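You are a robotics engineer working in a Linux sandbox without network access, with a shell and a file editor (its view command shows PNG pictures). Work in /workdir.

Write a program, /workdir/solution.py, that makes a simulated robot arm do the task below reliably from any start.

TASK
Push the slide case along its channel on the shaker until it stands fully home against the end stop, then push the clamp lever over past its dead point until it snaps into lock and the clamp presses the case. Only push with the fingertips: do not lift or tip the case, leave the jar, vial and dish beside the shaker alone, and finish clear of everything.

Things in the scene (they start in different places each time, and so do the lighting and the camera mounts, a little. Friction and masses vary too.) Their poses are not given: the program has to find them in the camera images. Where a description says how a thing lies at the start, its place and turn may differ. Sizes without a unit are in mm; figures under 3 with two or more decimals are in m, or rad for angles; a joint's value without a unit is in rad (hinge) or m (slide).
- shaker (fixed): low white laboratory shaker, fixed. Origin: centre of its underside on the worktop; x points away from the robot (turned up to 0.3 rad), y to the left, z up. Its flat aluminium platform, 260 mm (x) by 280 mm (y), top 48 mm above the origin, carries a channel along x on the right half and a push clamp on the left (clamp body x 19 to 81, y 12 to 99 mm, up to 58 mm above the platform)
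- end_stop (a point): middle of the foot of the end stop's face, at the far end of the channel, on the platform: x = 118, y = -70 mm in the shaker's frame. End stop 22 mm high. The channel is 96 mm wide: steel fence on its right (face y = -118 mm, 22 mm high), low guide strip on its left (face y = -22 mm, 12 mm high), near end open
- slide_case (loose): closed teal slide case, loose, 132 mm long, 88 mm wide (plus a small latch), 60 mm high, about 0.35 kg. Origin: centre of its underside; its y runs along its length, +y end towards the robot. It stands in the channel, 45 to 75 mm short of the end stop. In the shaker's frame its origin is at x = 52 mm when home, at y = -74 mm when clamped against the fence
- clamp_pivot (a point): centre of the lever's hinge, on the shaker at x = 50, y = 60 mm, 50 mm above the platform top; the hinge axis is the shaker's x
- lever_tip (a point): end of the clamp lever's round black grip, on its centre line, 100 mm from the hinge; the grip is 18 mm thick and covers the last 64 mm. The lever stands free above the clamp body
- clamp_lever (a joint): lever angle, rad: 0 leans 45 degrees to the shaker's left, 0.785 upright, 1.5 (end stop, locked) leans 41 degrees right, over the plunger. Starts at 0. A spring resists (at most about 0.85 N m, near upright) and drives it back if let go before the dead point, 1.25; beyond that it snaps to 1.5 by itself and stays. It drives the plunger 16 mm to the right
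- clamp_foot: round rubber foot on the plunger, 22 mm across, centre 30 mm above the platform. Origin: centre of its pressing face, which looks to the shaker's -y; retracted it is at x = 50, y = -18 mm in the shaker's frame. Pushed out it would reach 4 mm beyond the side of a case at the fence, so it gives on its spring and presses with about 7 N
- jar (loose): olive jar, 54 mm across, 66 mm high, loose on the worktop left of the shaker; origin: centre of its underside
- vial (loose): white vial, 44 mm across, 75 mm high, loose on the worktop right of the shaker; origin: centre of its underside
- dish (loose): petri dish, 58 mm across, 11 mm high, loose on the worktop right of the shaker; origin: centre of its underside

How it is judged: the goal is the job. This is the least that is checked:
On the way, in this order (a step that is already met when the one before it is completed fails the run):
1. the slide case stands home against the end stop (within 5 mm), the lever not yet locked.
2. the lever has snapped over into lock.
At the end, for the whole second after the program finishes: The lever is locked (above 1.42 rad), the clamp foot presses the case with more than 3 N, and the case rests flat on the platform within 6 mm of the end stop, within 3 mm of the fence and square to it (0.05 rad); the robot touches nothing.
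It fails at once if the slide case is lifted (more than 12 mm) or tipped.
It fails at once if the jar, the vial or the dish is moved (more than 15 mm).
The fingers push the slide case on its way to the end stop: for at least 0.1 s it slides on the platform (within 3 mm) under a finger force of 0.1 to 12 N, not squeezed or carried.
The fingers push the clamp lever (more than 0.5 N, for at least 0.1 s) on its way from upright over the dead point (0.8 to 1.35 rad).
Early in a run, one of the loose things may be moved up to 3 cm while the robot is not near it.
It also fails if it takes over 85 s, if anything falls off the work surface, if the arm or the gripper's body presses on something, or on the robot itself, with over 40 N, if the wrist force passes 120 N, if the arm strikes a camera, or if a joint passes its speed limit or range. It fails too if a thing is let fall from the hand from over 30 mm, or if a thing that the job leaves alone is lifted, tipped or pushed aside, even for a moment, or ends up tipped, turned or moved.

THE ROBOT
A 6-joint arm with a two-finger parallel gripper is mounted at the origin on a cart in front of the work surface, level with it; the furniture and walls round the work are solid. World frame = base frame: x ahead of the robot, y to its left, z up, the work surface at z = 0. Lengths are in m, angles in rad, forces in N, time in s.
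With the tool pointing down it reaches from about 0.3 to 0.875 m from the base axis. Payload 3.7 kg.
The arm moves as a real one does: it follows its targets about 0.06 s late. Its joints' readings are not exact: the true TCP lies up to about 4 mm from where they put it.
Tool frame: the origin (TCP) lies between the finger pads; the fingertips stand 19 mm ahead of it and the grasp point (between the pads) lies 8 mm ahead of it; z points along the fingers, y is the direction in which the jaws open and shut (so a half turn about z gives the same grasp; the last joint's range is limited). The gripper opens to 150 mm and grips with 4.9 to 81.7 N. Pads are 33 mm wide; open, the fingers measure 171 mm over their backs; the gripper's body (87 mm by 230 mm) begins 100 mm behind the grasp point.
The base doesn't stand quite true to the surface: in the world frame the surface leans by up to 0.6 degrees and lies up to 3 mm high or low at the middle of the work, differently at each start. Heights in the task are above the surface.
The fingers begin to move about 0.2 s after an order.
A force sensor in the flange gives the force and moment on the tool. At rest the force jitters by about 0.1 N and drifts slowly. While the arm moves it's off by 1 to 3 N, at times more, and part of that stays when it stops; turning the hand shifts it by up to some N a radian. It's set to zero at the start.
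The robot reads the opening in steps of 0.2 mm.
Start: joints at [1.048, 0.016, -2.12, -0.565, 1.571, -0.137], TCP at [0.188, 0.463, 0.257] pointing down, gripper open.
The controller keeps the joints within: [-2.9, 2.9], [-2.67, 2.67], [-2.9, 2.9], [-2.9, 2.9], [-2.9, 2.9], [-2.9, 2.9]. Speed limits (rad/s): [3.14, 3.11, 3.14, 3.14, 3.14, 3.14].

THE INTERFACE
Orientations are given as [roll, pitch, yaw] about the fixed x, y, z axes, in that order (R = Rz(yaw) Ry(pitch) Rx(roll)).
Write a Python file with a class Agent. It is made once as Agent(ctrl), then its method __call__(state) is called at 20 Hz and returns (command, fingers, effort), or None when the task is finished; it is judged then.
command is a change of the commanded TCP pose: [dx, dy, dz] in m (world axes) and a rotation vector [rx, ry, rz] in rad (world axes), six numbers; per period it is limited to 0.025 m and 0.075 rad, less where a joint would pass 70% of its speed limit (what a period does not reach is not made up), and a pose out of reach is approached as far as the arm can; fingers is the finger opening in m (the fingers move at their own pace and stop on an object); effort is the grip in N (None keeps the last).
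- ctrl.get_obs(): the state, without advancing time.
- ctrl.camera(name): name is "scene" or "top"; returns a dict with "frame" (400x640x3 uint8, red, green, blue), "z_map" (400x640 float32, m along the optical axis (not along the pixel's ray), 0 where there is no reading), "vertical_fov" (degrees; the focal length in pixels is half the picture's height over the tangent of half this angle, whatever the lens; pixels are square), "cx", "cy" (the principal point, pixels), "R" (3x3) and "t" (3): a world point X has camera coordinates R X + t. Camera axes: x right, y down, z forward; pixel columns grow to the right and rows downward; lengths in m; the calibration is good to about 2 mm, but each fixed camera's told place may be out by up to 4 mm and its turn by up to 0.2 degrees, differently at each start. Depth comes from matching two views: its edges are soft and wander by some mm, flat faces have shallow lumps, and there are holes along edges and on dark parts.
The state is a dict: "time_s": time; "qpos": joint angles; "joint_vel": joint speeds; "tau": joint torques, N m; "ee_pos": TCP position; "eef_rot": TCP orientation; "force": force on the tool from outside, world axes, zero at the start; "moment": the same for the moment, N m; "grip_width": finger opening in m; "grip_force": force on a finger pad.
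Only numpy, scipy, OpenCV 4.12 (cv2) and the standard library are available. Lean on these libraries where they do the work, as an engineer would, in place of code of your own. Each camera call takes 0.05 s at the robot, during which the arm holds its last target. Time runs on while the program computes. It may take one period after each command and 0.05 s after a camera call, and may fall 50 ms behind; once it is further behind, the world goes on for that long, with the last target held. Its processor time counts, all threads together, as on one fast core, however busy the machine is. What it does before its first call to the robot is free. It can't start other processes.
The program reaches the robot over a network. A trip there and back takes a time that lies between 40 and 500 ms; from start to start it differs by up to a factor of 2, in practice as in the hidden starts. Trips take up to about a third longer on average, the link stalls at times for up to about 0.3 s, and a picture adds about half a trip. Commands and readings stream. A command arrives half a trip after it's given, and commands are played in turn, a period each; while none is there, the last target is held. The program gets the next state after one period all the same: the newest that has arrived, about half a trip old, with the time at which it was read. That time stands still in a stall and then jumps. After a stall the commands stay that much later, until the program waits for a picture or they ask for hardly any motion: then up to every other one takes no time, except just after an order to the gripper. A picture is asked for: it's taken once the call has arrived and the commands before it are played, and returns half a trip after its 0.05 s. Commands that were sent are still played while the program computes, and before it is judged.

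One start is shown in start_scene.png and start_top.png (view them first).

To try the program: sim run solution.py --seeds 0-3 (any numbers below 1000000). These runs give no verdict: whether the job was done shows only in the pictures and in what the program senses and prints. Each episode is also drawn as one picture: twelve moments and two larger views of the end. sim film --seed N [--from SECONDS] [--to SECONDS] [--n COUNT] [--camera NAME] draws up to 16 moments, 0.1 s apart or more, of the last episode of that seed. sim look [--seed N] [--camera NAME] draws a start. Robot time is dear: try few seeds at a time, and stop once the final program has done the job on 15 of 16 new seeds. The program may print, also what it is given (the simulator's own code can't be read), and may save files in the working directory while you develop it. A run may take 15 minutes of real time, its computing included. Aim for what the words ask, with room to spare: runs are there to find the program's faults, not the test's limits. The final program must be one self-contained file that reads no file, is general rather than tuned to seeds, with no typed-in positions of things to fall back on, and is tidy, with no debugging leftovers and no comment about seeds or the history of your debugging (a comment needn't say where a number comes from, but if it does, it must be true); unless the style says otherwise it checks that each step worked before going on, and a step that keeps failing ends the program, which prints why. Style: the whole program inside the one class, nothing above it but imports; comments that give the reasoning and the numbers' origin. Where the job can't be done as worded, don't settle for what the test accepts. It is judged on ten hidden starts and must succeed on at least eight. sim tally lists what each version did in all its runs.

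View /workdir/start_scene.png

View /workdir/start_top.png

```bash
cd /workdir; ls -la; sim --help; sim run --help; sim look --help; sim film --help; nproc; python3 -c "import matplotlib"
```

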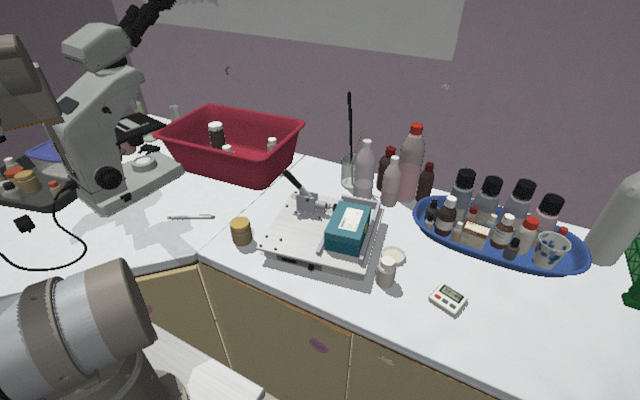

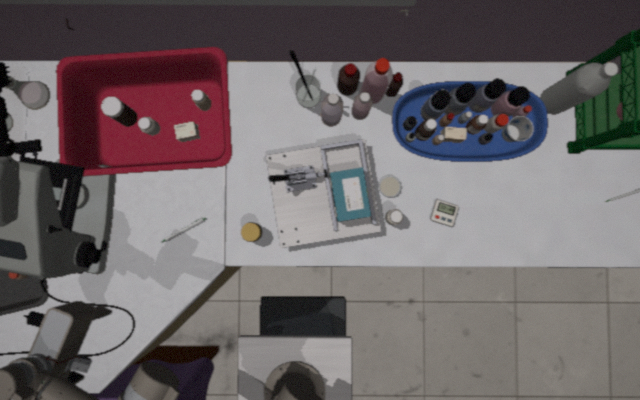

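```text
total 804
drwxr-xr-x  3 agent agent   4096 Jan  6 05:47 .
drwxr-xr-x 23 root  root    4096 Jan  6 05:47 ..
drwxr-xr-x  2 agent agent   4096 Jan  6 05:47 pics
-rw-r--r--  1 agent agent 413979 Jan  1  1970 start_scene.png
-rw-r--r--  1 agent agent 392388 Jan  1  1970 start_top.png
usage: sim [-h] {run,look,film,tally} ...

positional arguments:
  {run,look,film,tally}

options:
  -h, --help            show this help message and exit
usage: sim run [-h] [--seeds SEEDS] [--film] program

positional arguments:
  program

options:
  -h, --help     show this help message and exit
  --seeds SEEDS
  --film
usage: sim look [-h] [--seed SEED] [--camera CAMERA]

options:
  -h, --help       show this help message and exit
  --seed SEED
  --camera CAMERA
usage: sim film [-h] [--seed SEED] [--from START] [--to STOP] [--n N]
                [--camera CAMERA]

options:
  -h, --help       show this help message and exit
  --seed SEED
  --from START
  --to STOP
  --n N
  --camera CAMERA
4
Traceback (most recent call last):
  File "<string>", line 1, in <module>
    import matplotlib
ModuleNotFoundError: No module named 'matplotlib'
```

```bash
cd /workdir; mkdir -p data; cat > grab.py <<'E'
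import numpy as np, pickle, os, time
class Agent:
    def __init__(s, ctrl): s.c=ctrl
    def __call__(s, st):
        d={'st':st}
        for n in ('top','scene'):
            d[n]=[s.c.camera(n) for _ in range(2)]
        print(st, s.c.get_obs()['time_s'])
        f='/workdir/data/%d.pkl'%(time.time()*1000)
        pickle.dump(d,open(f,'wb')); print(f)
        return None
E
sim run grab.py --seeds 0-5; ls data pics; sim tally
```

```text
seed 0: ran (2.55 s)
  peaks (forces smoothed over 0.04 s; joint_speed as a share of its limit): {'wrist_N': 0.05, 'joint_speed': 0.0}
  printed:
    {'time_s': 0.0, 'qpos': array([ 1.04818814,  0.01615828, -2.11961972, -0.56426943,  1.57080317,
           -0.13683218]), 'joint_vel': array([ 0.00198357, -0.00307242, -0.00395574, -0.00113376, -0.00339883,
           -0.00010688]), 'tau': array([-1.96607210e-02, -2.12146637e+01,  1.81922074e+01, -4.76445918e+00,
           -1.11117747e-02,  4.56523632e-03]), 'ee_pos': array([0.18804984, 0.46311636, 0.25729485]), 'eef_rot': array([-3.14148872e+00,  7.04644443e-04,  1.18502036e+00]), 'force': array([0., 0., 0.]), 'moment': array([-7.20445265e-05, -1.01368950e-03,  6.13191323e-04]), 'grip_force': 0.0, 'grip_width': 0.149947} 1.15
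    /workdir/data/1799214672647.pkl
seed 1: ran (2.41 s)
  peaks (forces smoothed over 0.04 s; joint_speed as a share of its limit): {'wrist_N': 0.04, 'joint_speed': 0.0}
  printed:
    {'time_s': 0.0, 'qpos': array([ 1.0482058 ,  0.01619386, -2.12046492, -0.56428766,  1.57080945,
           -0.13679272]), 'joint_vel': array([-0.00070445, -0.00180085, -0.00283872, -0.00039612,  0.00347529,
            0.00254409]), 'tau': array([-1.36378187e-01, -2.10298301e+01,  1.67820526e+01, -4.77182496e+00,
           -4.23852760e-03,  1.05489296e-02]), 'ee_pos': array([0.18785959, 0.46280681, 0.25686843]), 'eef_rot': array([-3.14136490e+00,  1.55829718e-03,  1.18499869e+00]), 'force': array([0., 0., 0.]), 'moment': array([0.01174924, 0.00783237, 0.00442724]), 'grip_force': 0.0, 'grip_width': 0.149947} 1.0333
    /workdir/data/1799214672285.pkl
seed 2: ran (2.46 s)
  peaks (forces smoothed over 0.04 s; joint_speed as a share of its limit): {'wrist_N': 0.02, 'joint_speed': 0.0}
  printed:
    {'time_s': 0.0, 'qpos': array([ 1.04822283,  0.01641761, -2.1196135 , -0.56427245,  1.57079062,
           -0.13678058]), 'joint_vel': array([-0.00078388, -0.00142683,  0.00249904,  0.00248167,  0.00201438,
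           -0.0025269 ]), 'tau': array([ 8.48217992e-03, -1.75569339e+01,  1.81219233e+01, -4.76021483e+00,
           -8.77263809e-03, -8.16173507e-03]), 'ee_pos': array([0.18803606, 0.46312036, 0.25717012]), 'eef_rot': array([-3.14146709e+00,  9.54122100e-04,  1.18500348e+00]), 'force': array([0., 0., 0.]), 'moment': array([-0.00018036,  0.00170691,  0.00128717]), 'grip_force': 0.0, 'grip_width': 0.149947} 1.0667
    /workdir/data/1799214672401.pkl
seed 3: ran (2.47 s)
  peaks (forces smoothed over 0.04 s; joint_speed as a share of its limit): {'wrist_N': 0.03, 'joint_speed': 0.0}
  printed:
    {'time_s': 0.0, 'qpos': array([ 1.04820484,  0.01616306, -2.11964703, -0.5642722 ,  1.57082257,
           -0.13680078]), 'joint_vel': array([-0.00162897, -0.00053394,  0.00088985,  0.00159884, -0.00024776,
           -0.00174496]), 'tau': array([ 1.59516500e-01, -2.13152800e+01,  1.81659903e+01, -4.74727325e+00,
            9.44604061e-03, -1.45959880e-03]), 'ee_pos': array([0.18803219, 0.46311229, 0.25727973]), 'eef_rot': array([-3.14146552e+00,  7.31052384e-04,  1.18500565e+00]), 'force': array([0., 0., 0.]), 'moment': array([-0.00924952,  0.00144873,  0.00705114]), 'grip_force': 0.0, 'grip_width': 0.149947} 1.0833
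    /workdir/data/1799214672339.pkl
seed 4: ran (2.23 s)
  peaks (forces smoothed over 0.04 s; joint_speed as a share of its limit): {'wrist_N': 0.03, 'joint_speed': 0.0}
  printed:
    {'time_s': 0.0, 'qpos': array([ 1.04820822,  0.01641172, -2.11961786, -0.56425936,  1.57081114,
           -0.1368017 ]), 'joint_vel': array([-0.00027508,  0.00078665,  0.00013329, -0.00159867, -0.00160875,
            0.0007001 ]), 'tau': array([-9.20882081e-02, -1.73054528e+01,  1.82239286e+01, -4.77183570e+00,
           -2.21877511e-02, -6.22943568e-03]), 'ee_pos': array([0.18803567, 0.46311578, 0.25716812]), 'eef_rot': array([-3.14144516e+00,  9.62783670e-04,  1.18500998e+00]), 'force': array([0., 0., 0.]), 'moment': array([ 0.00164079, -0.00306883,  0.01436062]), 'grip_force': 0.0, 'grip_width': 0.149947} 0.875
    /workdir/data/1799214681568.pkl
seed 5: ran (2.39 s)
  peaks (forces smoothed over 0.04 s; joint_speed as a share of its limit): {'wrist_N': 0.04, 'joint_speed': 0.0}
  printed:
    {'time_s': 0.0, 'qpos': array([ 1.04821001,  0.01615018, -2.11964032, -0.56429598,  1.57081387,
           -0.13682044]), 'joint_vel': array([ 0.00069403,  0.00129039, -0.00226705, -0.00252555,  0.00116099,
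           -0.00024541]), 'tau': array([-3.31939470e-02, -2.13276144e+01,  1.81555121e+01, -4.75080101e+00,
           -2.54183571e-02,  5.34665142e-03]), 'ee_pos': array([0.18803636, 0.46312017, 0.25729443]), 'eef_rot': array([-3.14148004e+00,  6.89283788e-04,  1.18503048e+00]), 'force': array([0., 0., 0.]), 'moment': array([-0.01382052, -0.00486083, -0.00117908]), 'grip_force': 0.0, 'grip_width': 0.149947} 1.0
    /workdir/data/1799214681901.pkl
6 run
data:
1799214672285.pkl
1799214672339.pkl
1799214672401.pkl
1799214672647.pkl
1799214681568.pkl
1799214681901.pkl

pics:
version 1, grab.py: 6 runs, on seeds 0-5; peak wrist force 0 N, highest fall 0 mm, largest shift of a thing to be left alone 0 mm
The program as it stands hasn't run.
```

```bash
cd /workdir; cat > an.py <<'E'
import numpy as np, pickle, glob, cv2
np.set_printoptions(precision=4,suppress=True,linewidth=200)
def cloud(c):
    z=c['z_map'];h,w=z.shape;f=h/2/np.tan(np.radians(c['vertical_fov'])/2)
    u,v=np.meshgrid(np.arange(w),np.arange(h))
    P=np.stack([(u-c['cx'])/f*z,(v-c['cy'])/f*z,z],-1)
    return (P-c['t'])@np.array(c['R'])
def proj(c,X):
    f=200/np.tan(np.radians(c['vertical_fov'])/2)
    p=np.asarray(X)@np.array(c['R']).T+c['t']
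    return np.stack([p[...,0]/p[...,2]*f+c['cx'],p[...,1]/p[...,2]*f+c['cy']],-1)
D=[pickle.load(open(f,'rb')) for f in sorted(glob.glob('data/1*.pkl'))]
if __name__=='__main__':
  for n in ('top','scene'):
    ims=[];hs=[]
    for d in D:
        c=d[n][0]; print(n,c['vertical_fov'],c['cx'],c['cy'],-np.array(c['R']).T@c['t'],np.array(c['R'])[2], list(c.keys()))
        x0,y0=(235,110) if n=='top' else (235,140)
        P=cloud(c)
        ims.append(cv2.resize(c['frame'][y0:y0+160,x0:x0+180,::-1],None,fx=3.5,fy=3.5,interpolation=cv2.INTER_CUBIC))
        h=cv2.applyColorMap(np.clip(P[...,2]/0.2*255,0,255).astype(np.uint8),cv2.COLORMAP_TURBO);h[c['z_map']==0]=0
        hs.append(cv2.resize(h[y0:y0+160,x0:x0+180],None,fx=3.5,fy=3.5,interpolation=cv2.INTER_NEAREST))
    cv2.imwrite(f'pics/{n}_rgb.png',np.vstack([np.hstack(ims[:3]),np.hstack(ims[3:6])]))
    cv2.imwrite(f'pics/{n}_h.png',np.vstack([np.hstack(hs[:3]),np.hstack(hs[3:6])]))
E
python3 an.py
```

View /workdir/pics/top_rgb.png

View /workdir/pics/top_h.png

View /workdir/pics/scene_rgb.png

View /workdir/pics/scene_h.png

```text
top 43.41505553116712 315.94860410667746 200.53680825096788 [ 0.4924 -0.0605  1.4305] [ 0.0202 -0.0084 -0.9998] ['frame', 'z_map', 'vertical_fov', 'cx', 'cy', 'R', 't']
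top 43.41505553116712 315.94860410667746 200.53680825096788 [ 0.4661 -0.0726  1.4492] [ 0.0463  0.0065 -0.9989] ['frame', 'z_map', 'vertical_fov', 'cx', 'cy', 'R', 't']
top 43.41505553116712 315.94860410667746 200.53680825096788 [ 0.4625 -0.0779  1.4561] [ 0.0517  0.0093 -0.9986] ['frame', 'z_map', 'vertical_fov', 'cx', 'cy', 'R', 't']
top 43.41505553116712 315.94860410667746 200.53680825096788 [ 0.4785 -0.0578  1.4359] [ 0.053   0.0041 -0.9986] ['frame', 'z_map', 'vertical_fov', 'cx', 'cy', 'R', 't']
top 43.41505553116712 315.94860410667746 200.53680825096788 [ 0.4907 -0.0602  1.431 ] [ 0.0494 -0.0105 -0.9987] ['frame', 'z_map', 'vertical_fov', 'cx', 'cy', 'R', 't']
top 43.41505553116712 315.94860410667746 200.53680825096788 [ 0.4564 -0.0747  1.4563] [ 0.0608  0.0048 -0.9981] ['frame', 'z_map', 'vertical_fov', 'cx', 'cy', 'R', 't']
scene 61.171262097008345 318.8130851446734 200.94028507306675 [-0.0178 -0.3957  0.643 ] [ 0.6766  0.3983 -0.6194] ['frame', 'z_map', 'vertical_fov', 'cx', 'cy', 'R', 't']
scene 61.171262097008345 318.8130851446734 200.94028507306675 [-0.0399 -0.4064  0.6394] [ 0.6765  0.4154 -0.6081] ['frame', 'z_map', 'vertical_fov', 'cx', 'cy', 'R', 't']
scene 61.171262097008345 318.8130851446734 200.94028507306675 [-0.0435 -0.4202  0.6403] [ 0.6771  0.396  -0.6203] ['frame', 'z_map', 'vertical_fov', 'cx', 'cy', 'R', 't']
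scene 61.171262097008345 318.8130851446734 200.94028507306675 [-0.0383 -0.4174  0.6346] [ 0.6749  0.4022 -0.6186] ['frame', 'z_map', 'vertical_fov', 'cx', 'cy', 'R', 't']
scene 61.171262097008345 318.8130851446734 200.94028507306675 [-0.0229 -0.3919  0.6651] [ 0.6657  0.3746 -0.6454] ['frame', 'z_map', 'vertical_fov', 'cx', 'cy', 'R', 't']
scene 61.171262097008345 318.8130851446734 200.94028507306675 [-0.0323 -0.3929  0.6323] [ 0.7032  0.3999 -0.5879] ['frame', 'z_map', 'vertical_fov', 'cx', 'cy', 'R', 't']
```

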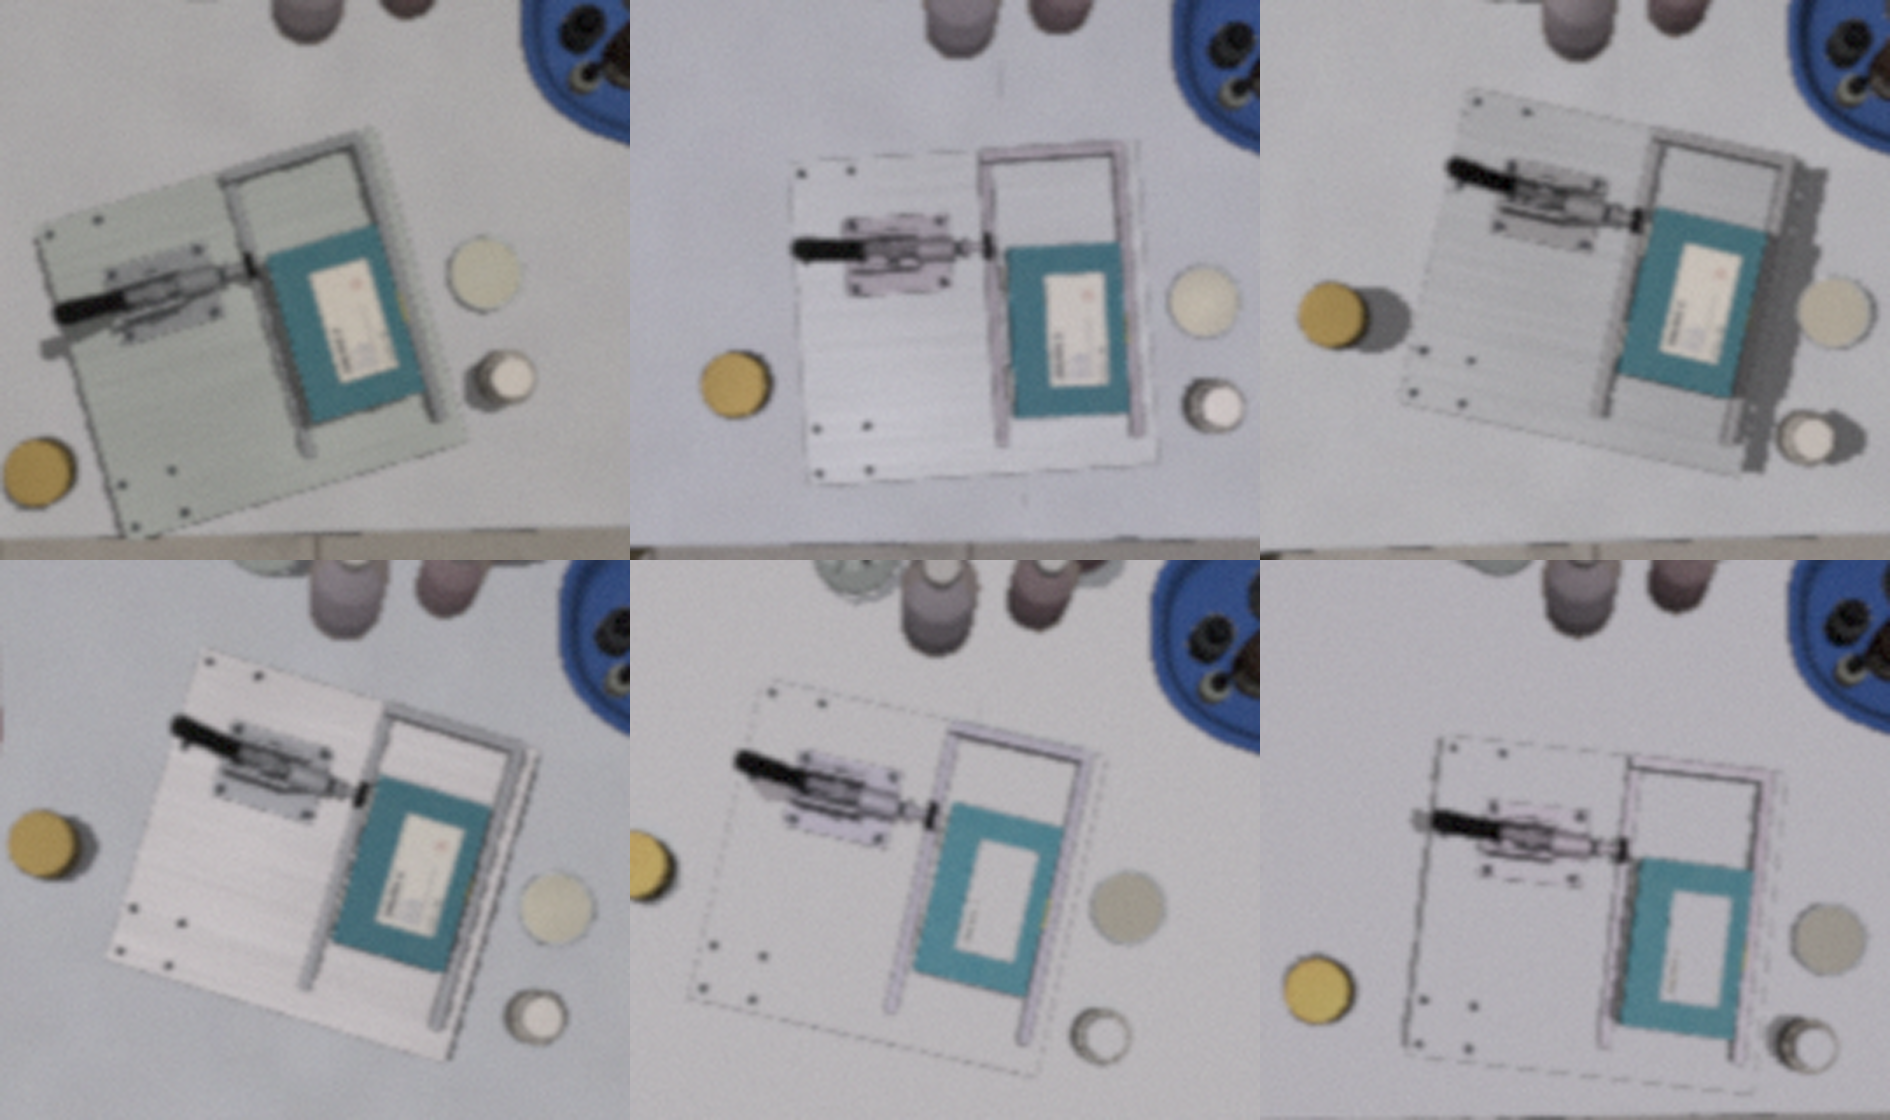

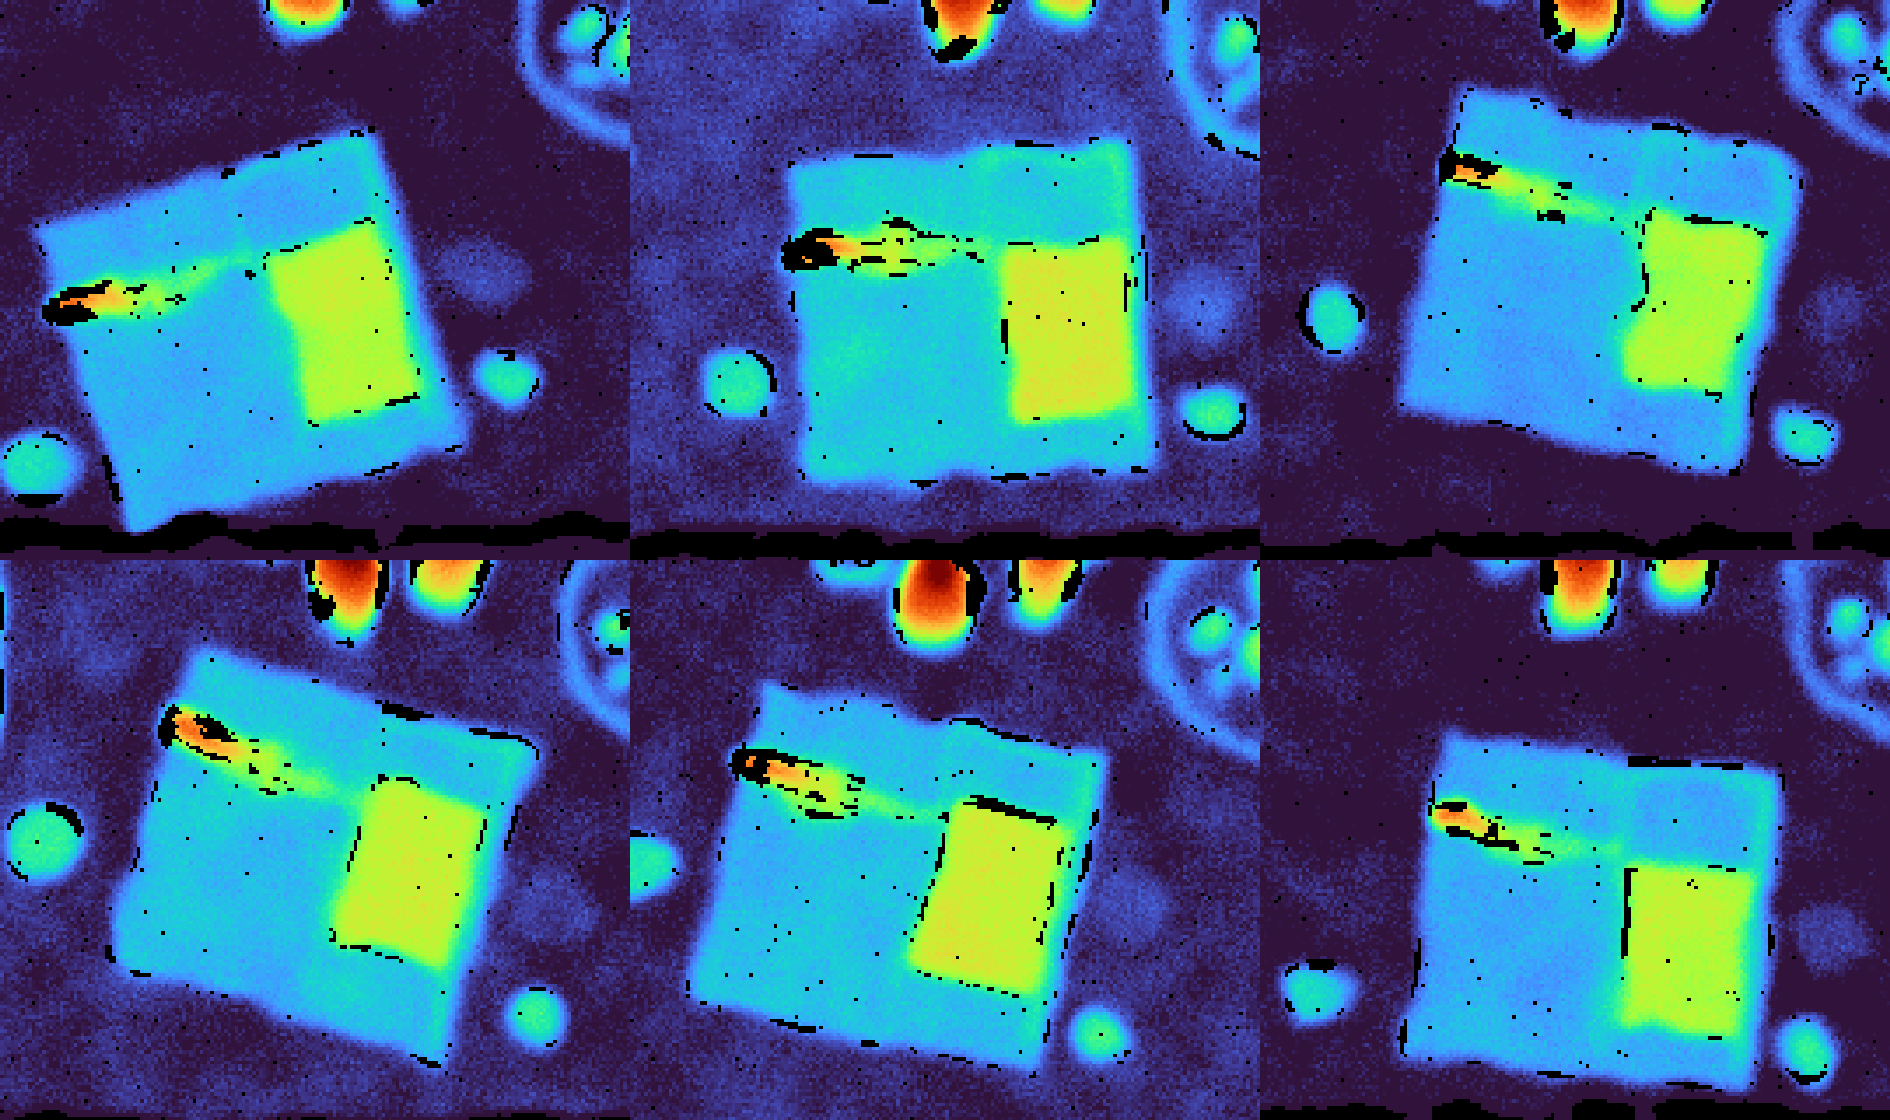

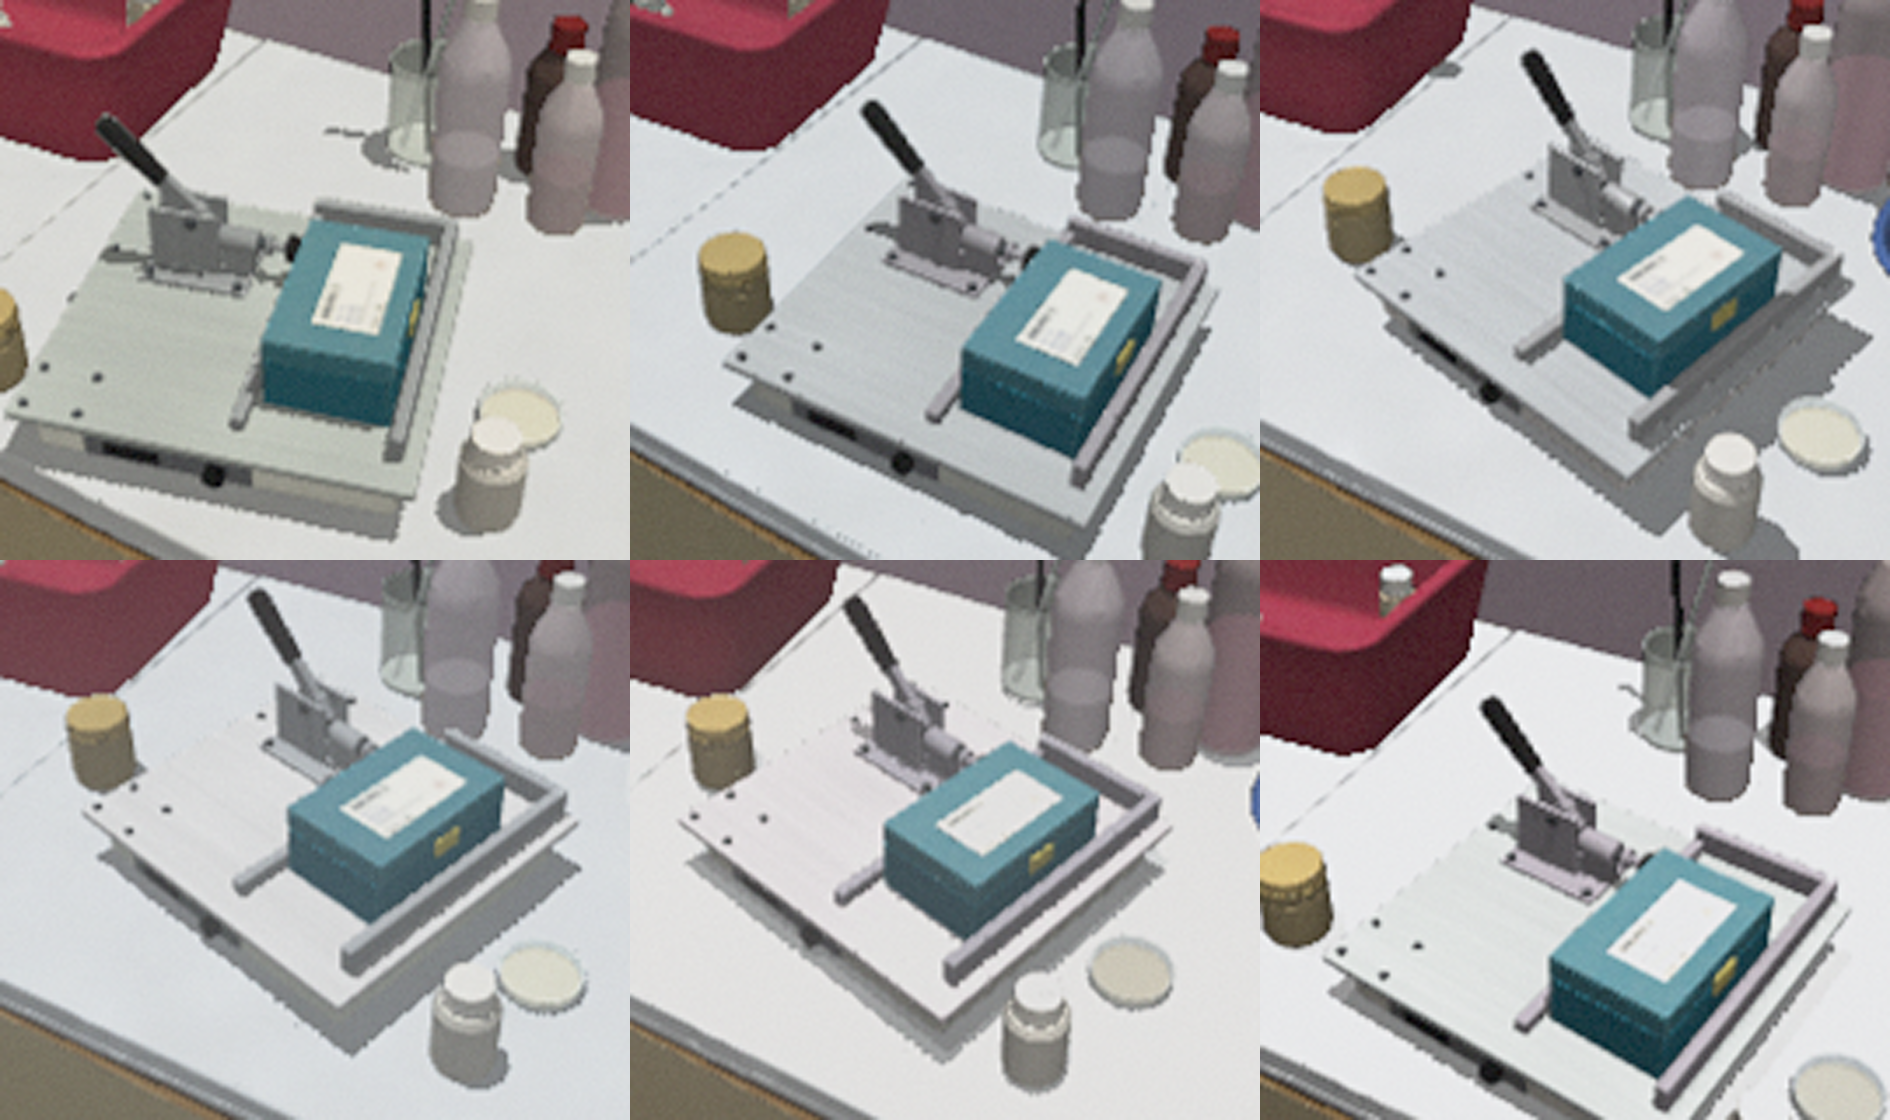

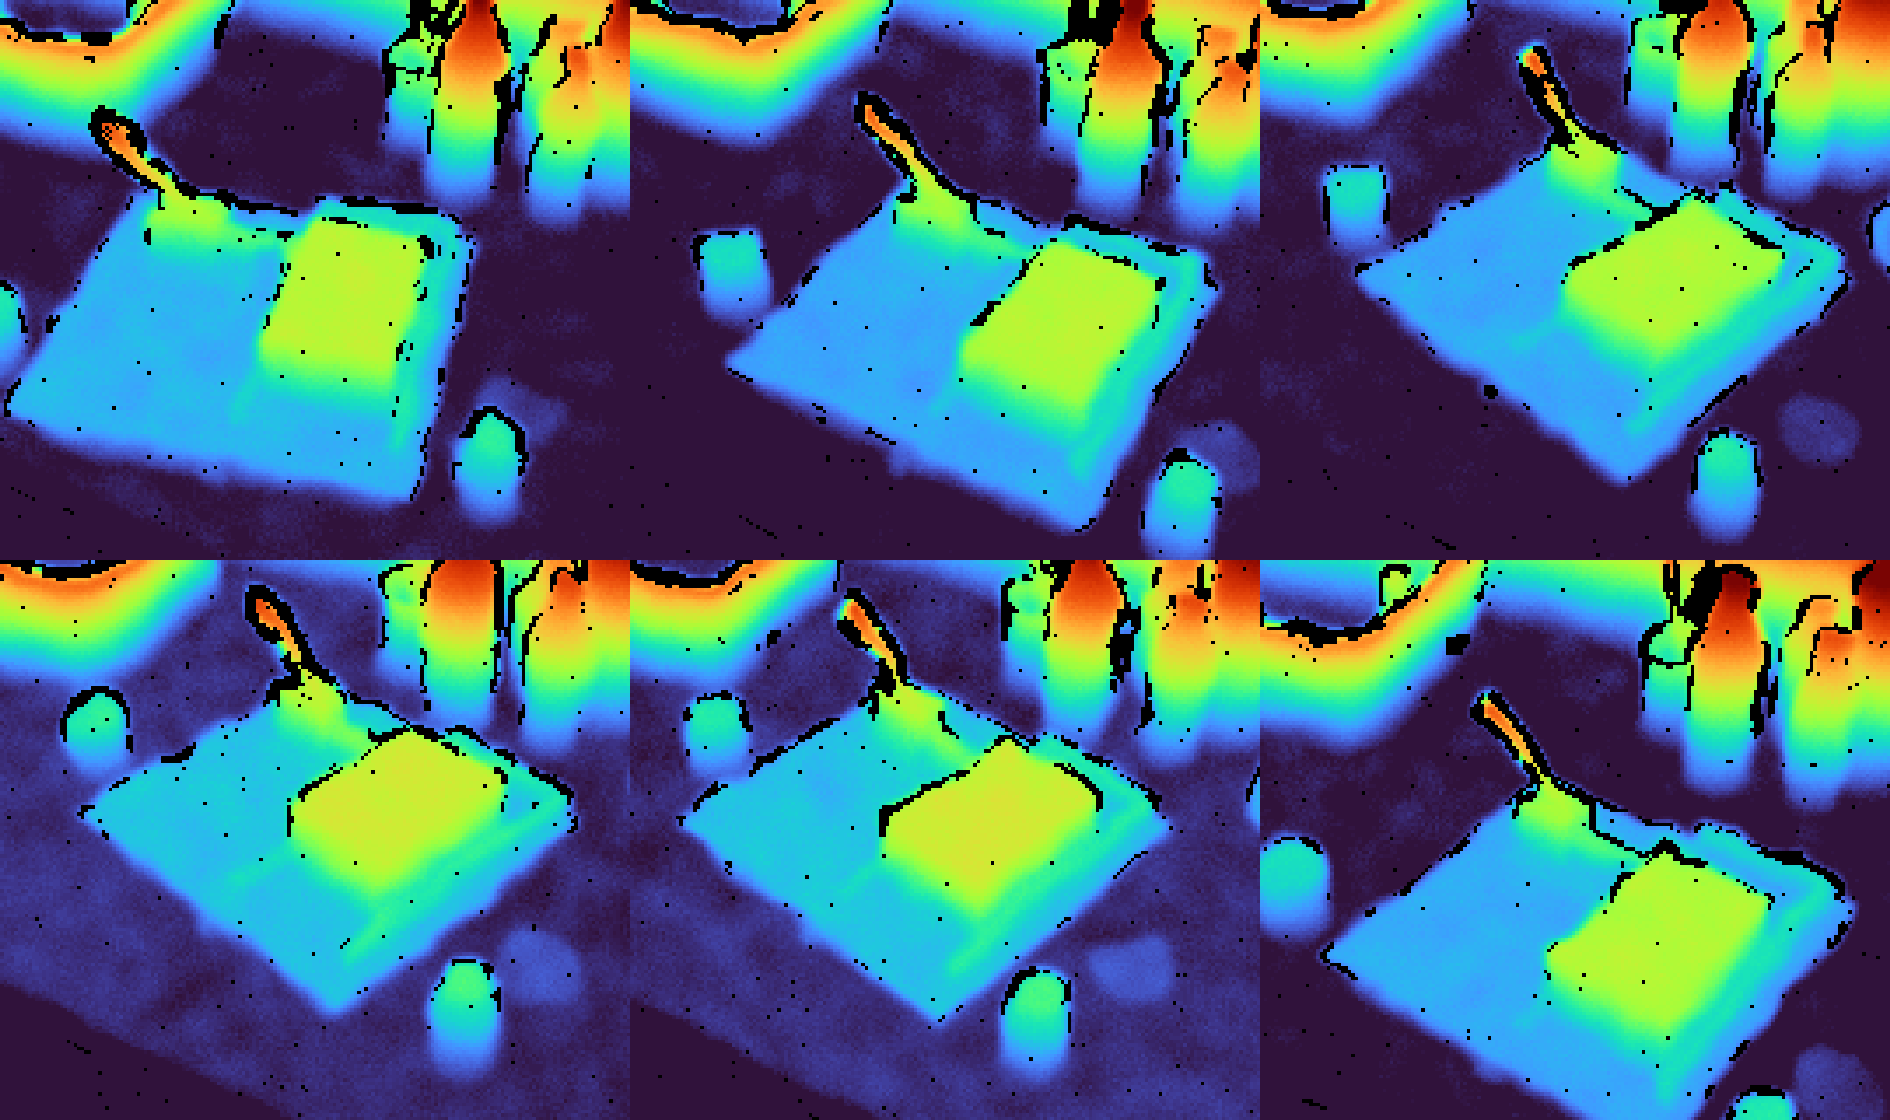

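```bash
cd /workdir; cat > grab2.py <<'E'
import numpy as np, pickle
class Agent:
    def __init__(s, ctrl): s.c=ctrl; s.g=s.run()
    def __call__(s, st):
        s.st=st
        return next(s.g,None)
    def mv(s,p,n):
        d=np.array(p)-s.p; s.p=np.array(p)
        u=np.linspace(0,1,n+1);u=np.diff(u*u*(3-2*u))
        for k in u: yield np.array([*d[:3],0,0,d[3]])*k,0.0,20
        for k in range(10): yield np.zeros(6),0.0,20
        print(s.st)
    def run(s):
        s.p=np.array([*s.st['ee_pos'],s.st['eef_rot'][2]]);o=[]
        yield from s.mv([.42,.15,.28,1.],40)
        for y in (2.0,0.43):
            yield from s.mv([.36,-.22,.28,y],45)
            o.append([s.c.camera('scene'),s.c.camera('top'),s.st])
        pickle.dump(o,open('/workdir/data/g.pkl','wb'))
E
sim run grab2.py --seeds 0; python3 -c "
from an import *
o=pickle.load(open('data/g.pkl','rb'));I=[]
for c,t,st in o:
    u,v=proj(c,st['ee_pos']).astype(int);print(u,v)
    im=cv2.resize(c['frame'][max(v-140,0):v+40,u-100:u+100,::-1],None,fx=4.5,fy=4.5,interpolation=cv2.INTER_CUBIC)
    for dz in (-.019,0,.02,.04,.06):
        p=(proj(c,st['ee_pos']+[0,0,dz])-[u-100,max(v-140,0)]+.5)*4.5
        cv2.circle(im,tuple(p.astype(int).tolist()),3,(0,0,255),-1)
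    I.append(im)
cv2.imwrite('pics/g.png',np.hstack(I))
"; ls pics
```

View /workdir/pics/g.png

```text
seed 0: ran (10.61 s)
  peaks (forces smoothed over 0.04 s; joint_speed as a share of its limit): {'wrist_N': 0.82, 'joint_speed': 0.42}
  printed:
    {'time_s': 2.4167, 'qpos': array([ 0.18950477, -0.15387817, -2.19240688, -0.46793163,  1.57076687,
           -0.81025566]), 'joint_vel': array([ 0.00455234, -0.00084168,  0.00127311,  0.00084159,  0.00136752,
           -0.00081557]), 'tau': array([ 2.0152585 , -8.28054769, 18.90067189, -3.70152906,  0.02347767,
           -0.17864488]), 'ee_pos': array([0.41993092, 0.14999106, 0.28026039]), 'eef_rot': array([ 3.14142800e+00, -1.16006596e-04,  9.99760440e-01]), 'force': array([ 1.05164208,  0.05964768, -0.94240819]), 'moment': array([-0.00266962, -0.05034616, -0.00253192]), 'grip_force': 0.0, 'grip_width': 0.000434}
    {'time_s': 5.1667, 'qpos': array([-0.71084969, -0.21970115, -2.24115155, -0.45008697,  1.57075615,
           -2.71059617]), 'joint_vel': array([ 0.00061518, -0.00030173,  0.00114412, -0.00109188, -0.00193812,
            0.00093498]), 'tau': array([ 1.58464593, -8.19899339, 19.14092281, -5.65986048,  0.08176362,
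           -0.16677557]), 'ee_pos': array([ 0.35979806, -0.21979274,  0.28002141]), 'eef_rot': array([-3.14131923e+00, -4.98460991e-04,  1.99974642e+00]), 'force': array([-7.62484554, -1.47382739, -0.34779969]), 'moment': array([-0.03566932,  0.2480497 , -0.00476535]), 'grip_force': 0.0, 'grip_width': 0.000434}
    {'time_s': 8.5667, 'qpos': array([-0.71057124, -0.21939071, -2.24076146, -0.45054078,  1.57076691,
           -1.14057685]), 'joint_vel': array([ 0.00103726,  0.00239889, -0.00260583, -0.0025417 , -0.00093369,
           -0.0007761 ]), 'tau': array([ 1.99157429, -7.11108956, 19.05542886, -5.66953064,  0.13548798,
            0.18259453]), 'ee_pos': array([ 0.36006936, -0.21986969,  0.28018632]), 'eef_rot': array([-3.14157434e+00,  4.07640187e-05,  4.30005610e-01]), 'force': array([ 5.37562963, -3.15071442,  0.23837226]), 'moment': array([-0.11277821, -0.19877043, -0.04473656]), 'grip_force': 0.0, 'grip_width': 0.000434}
seed 0 drawn, picture: /workdir/pics/film_7_0.png
1 run
339 202
339 202
film_7_0.png
g.png
scene_h.png
scene_rgb.png
top_h.png
top_rgb.png
```

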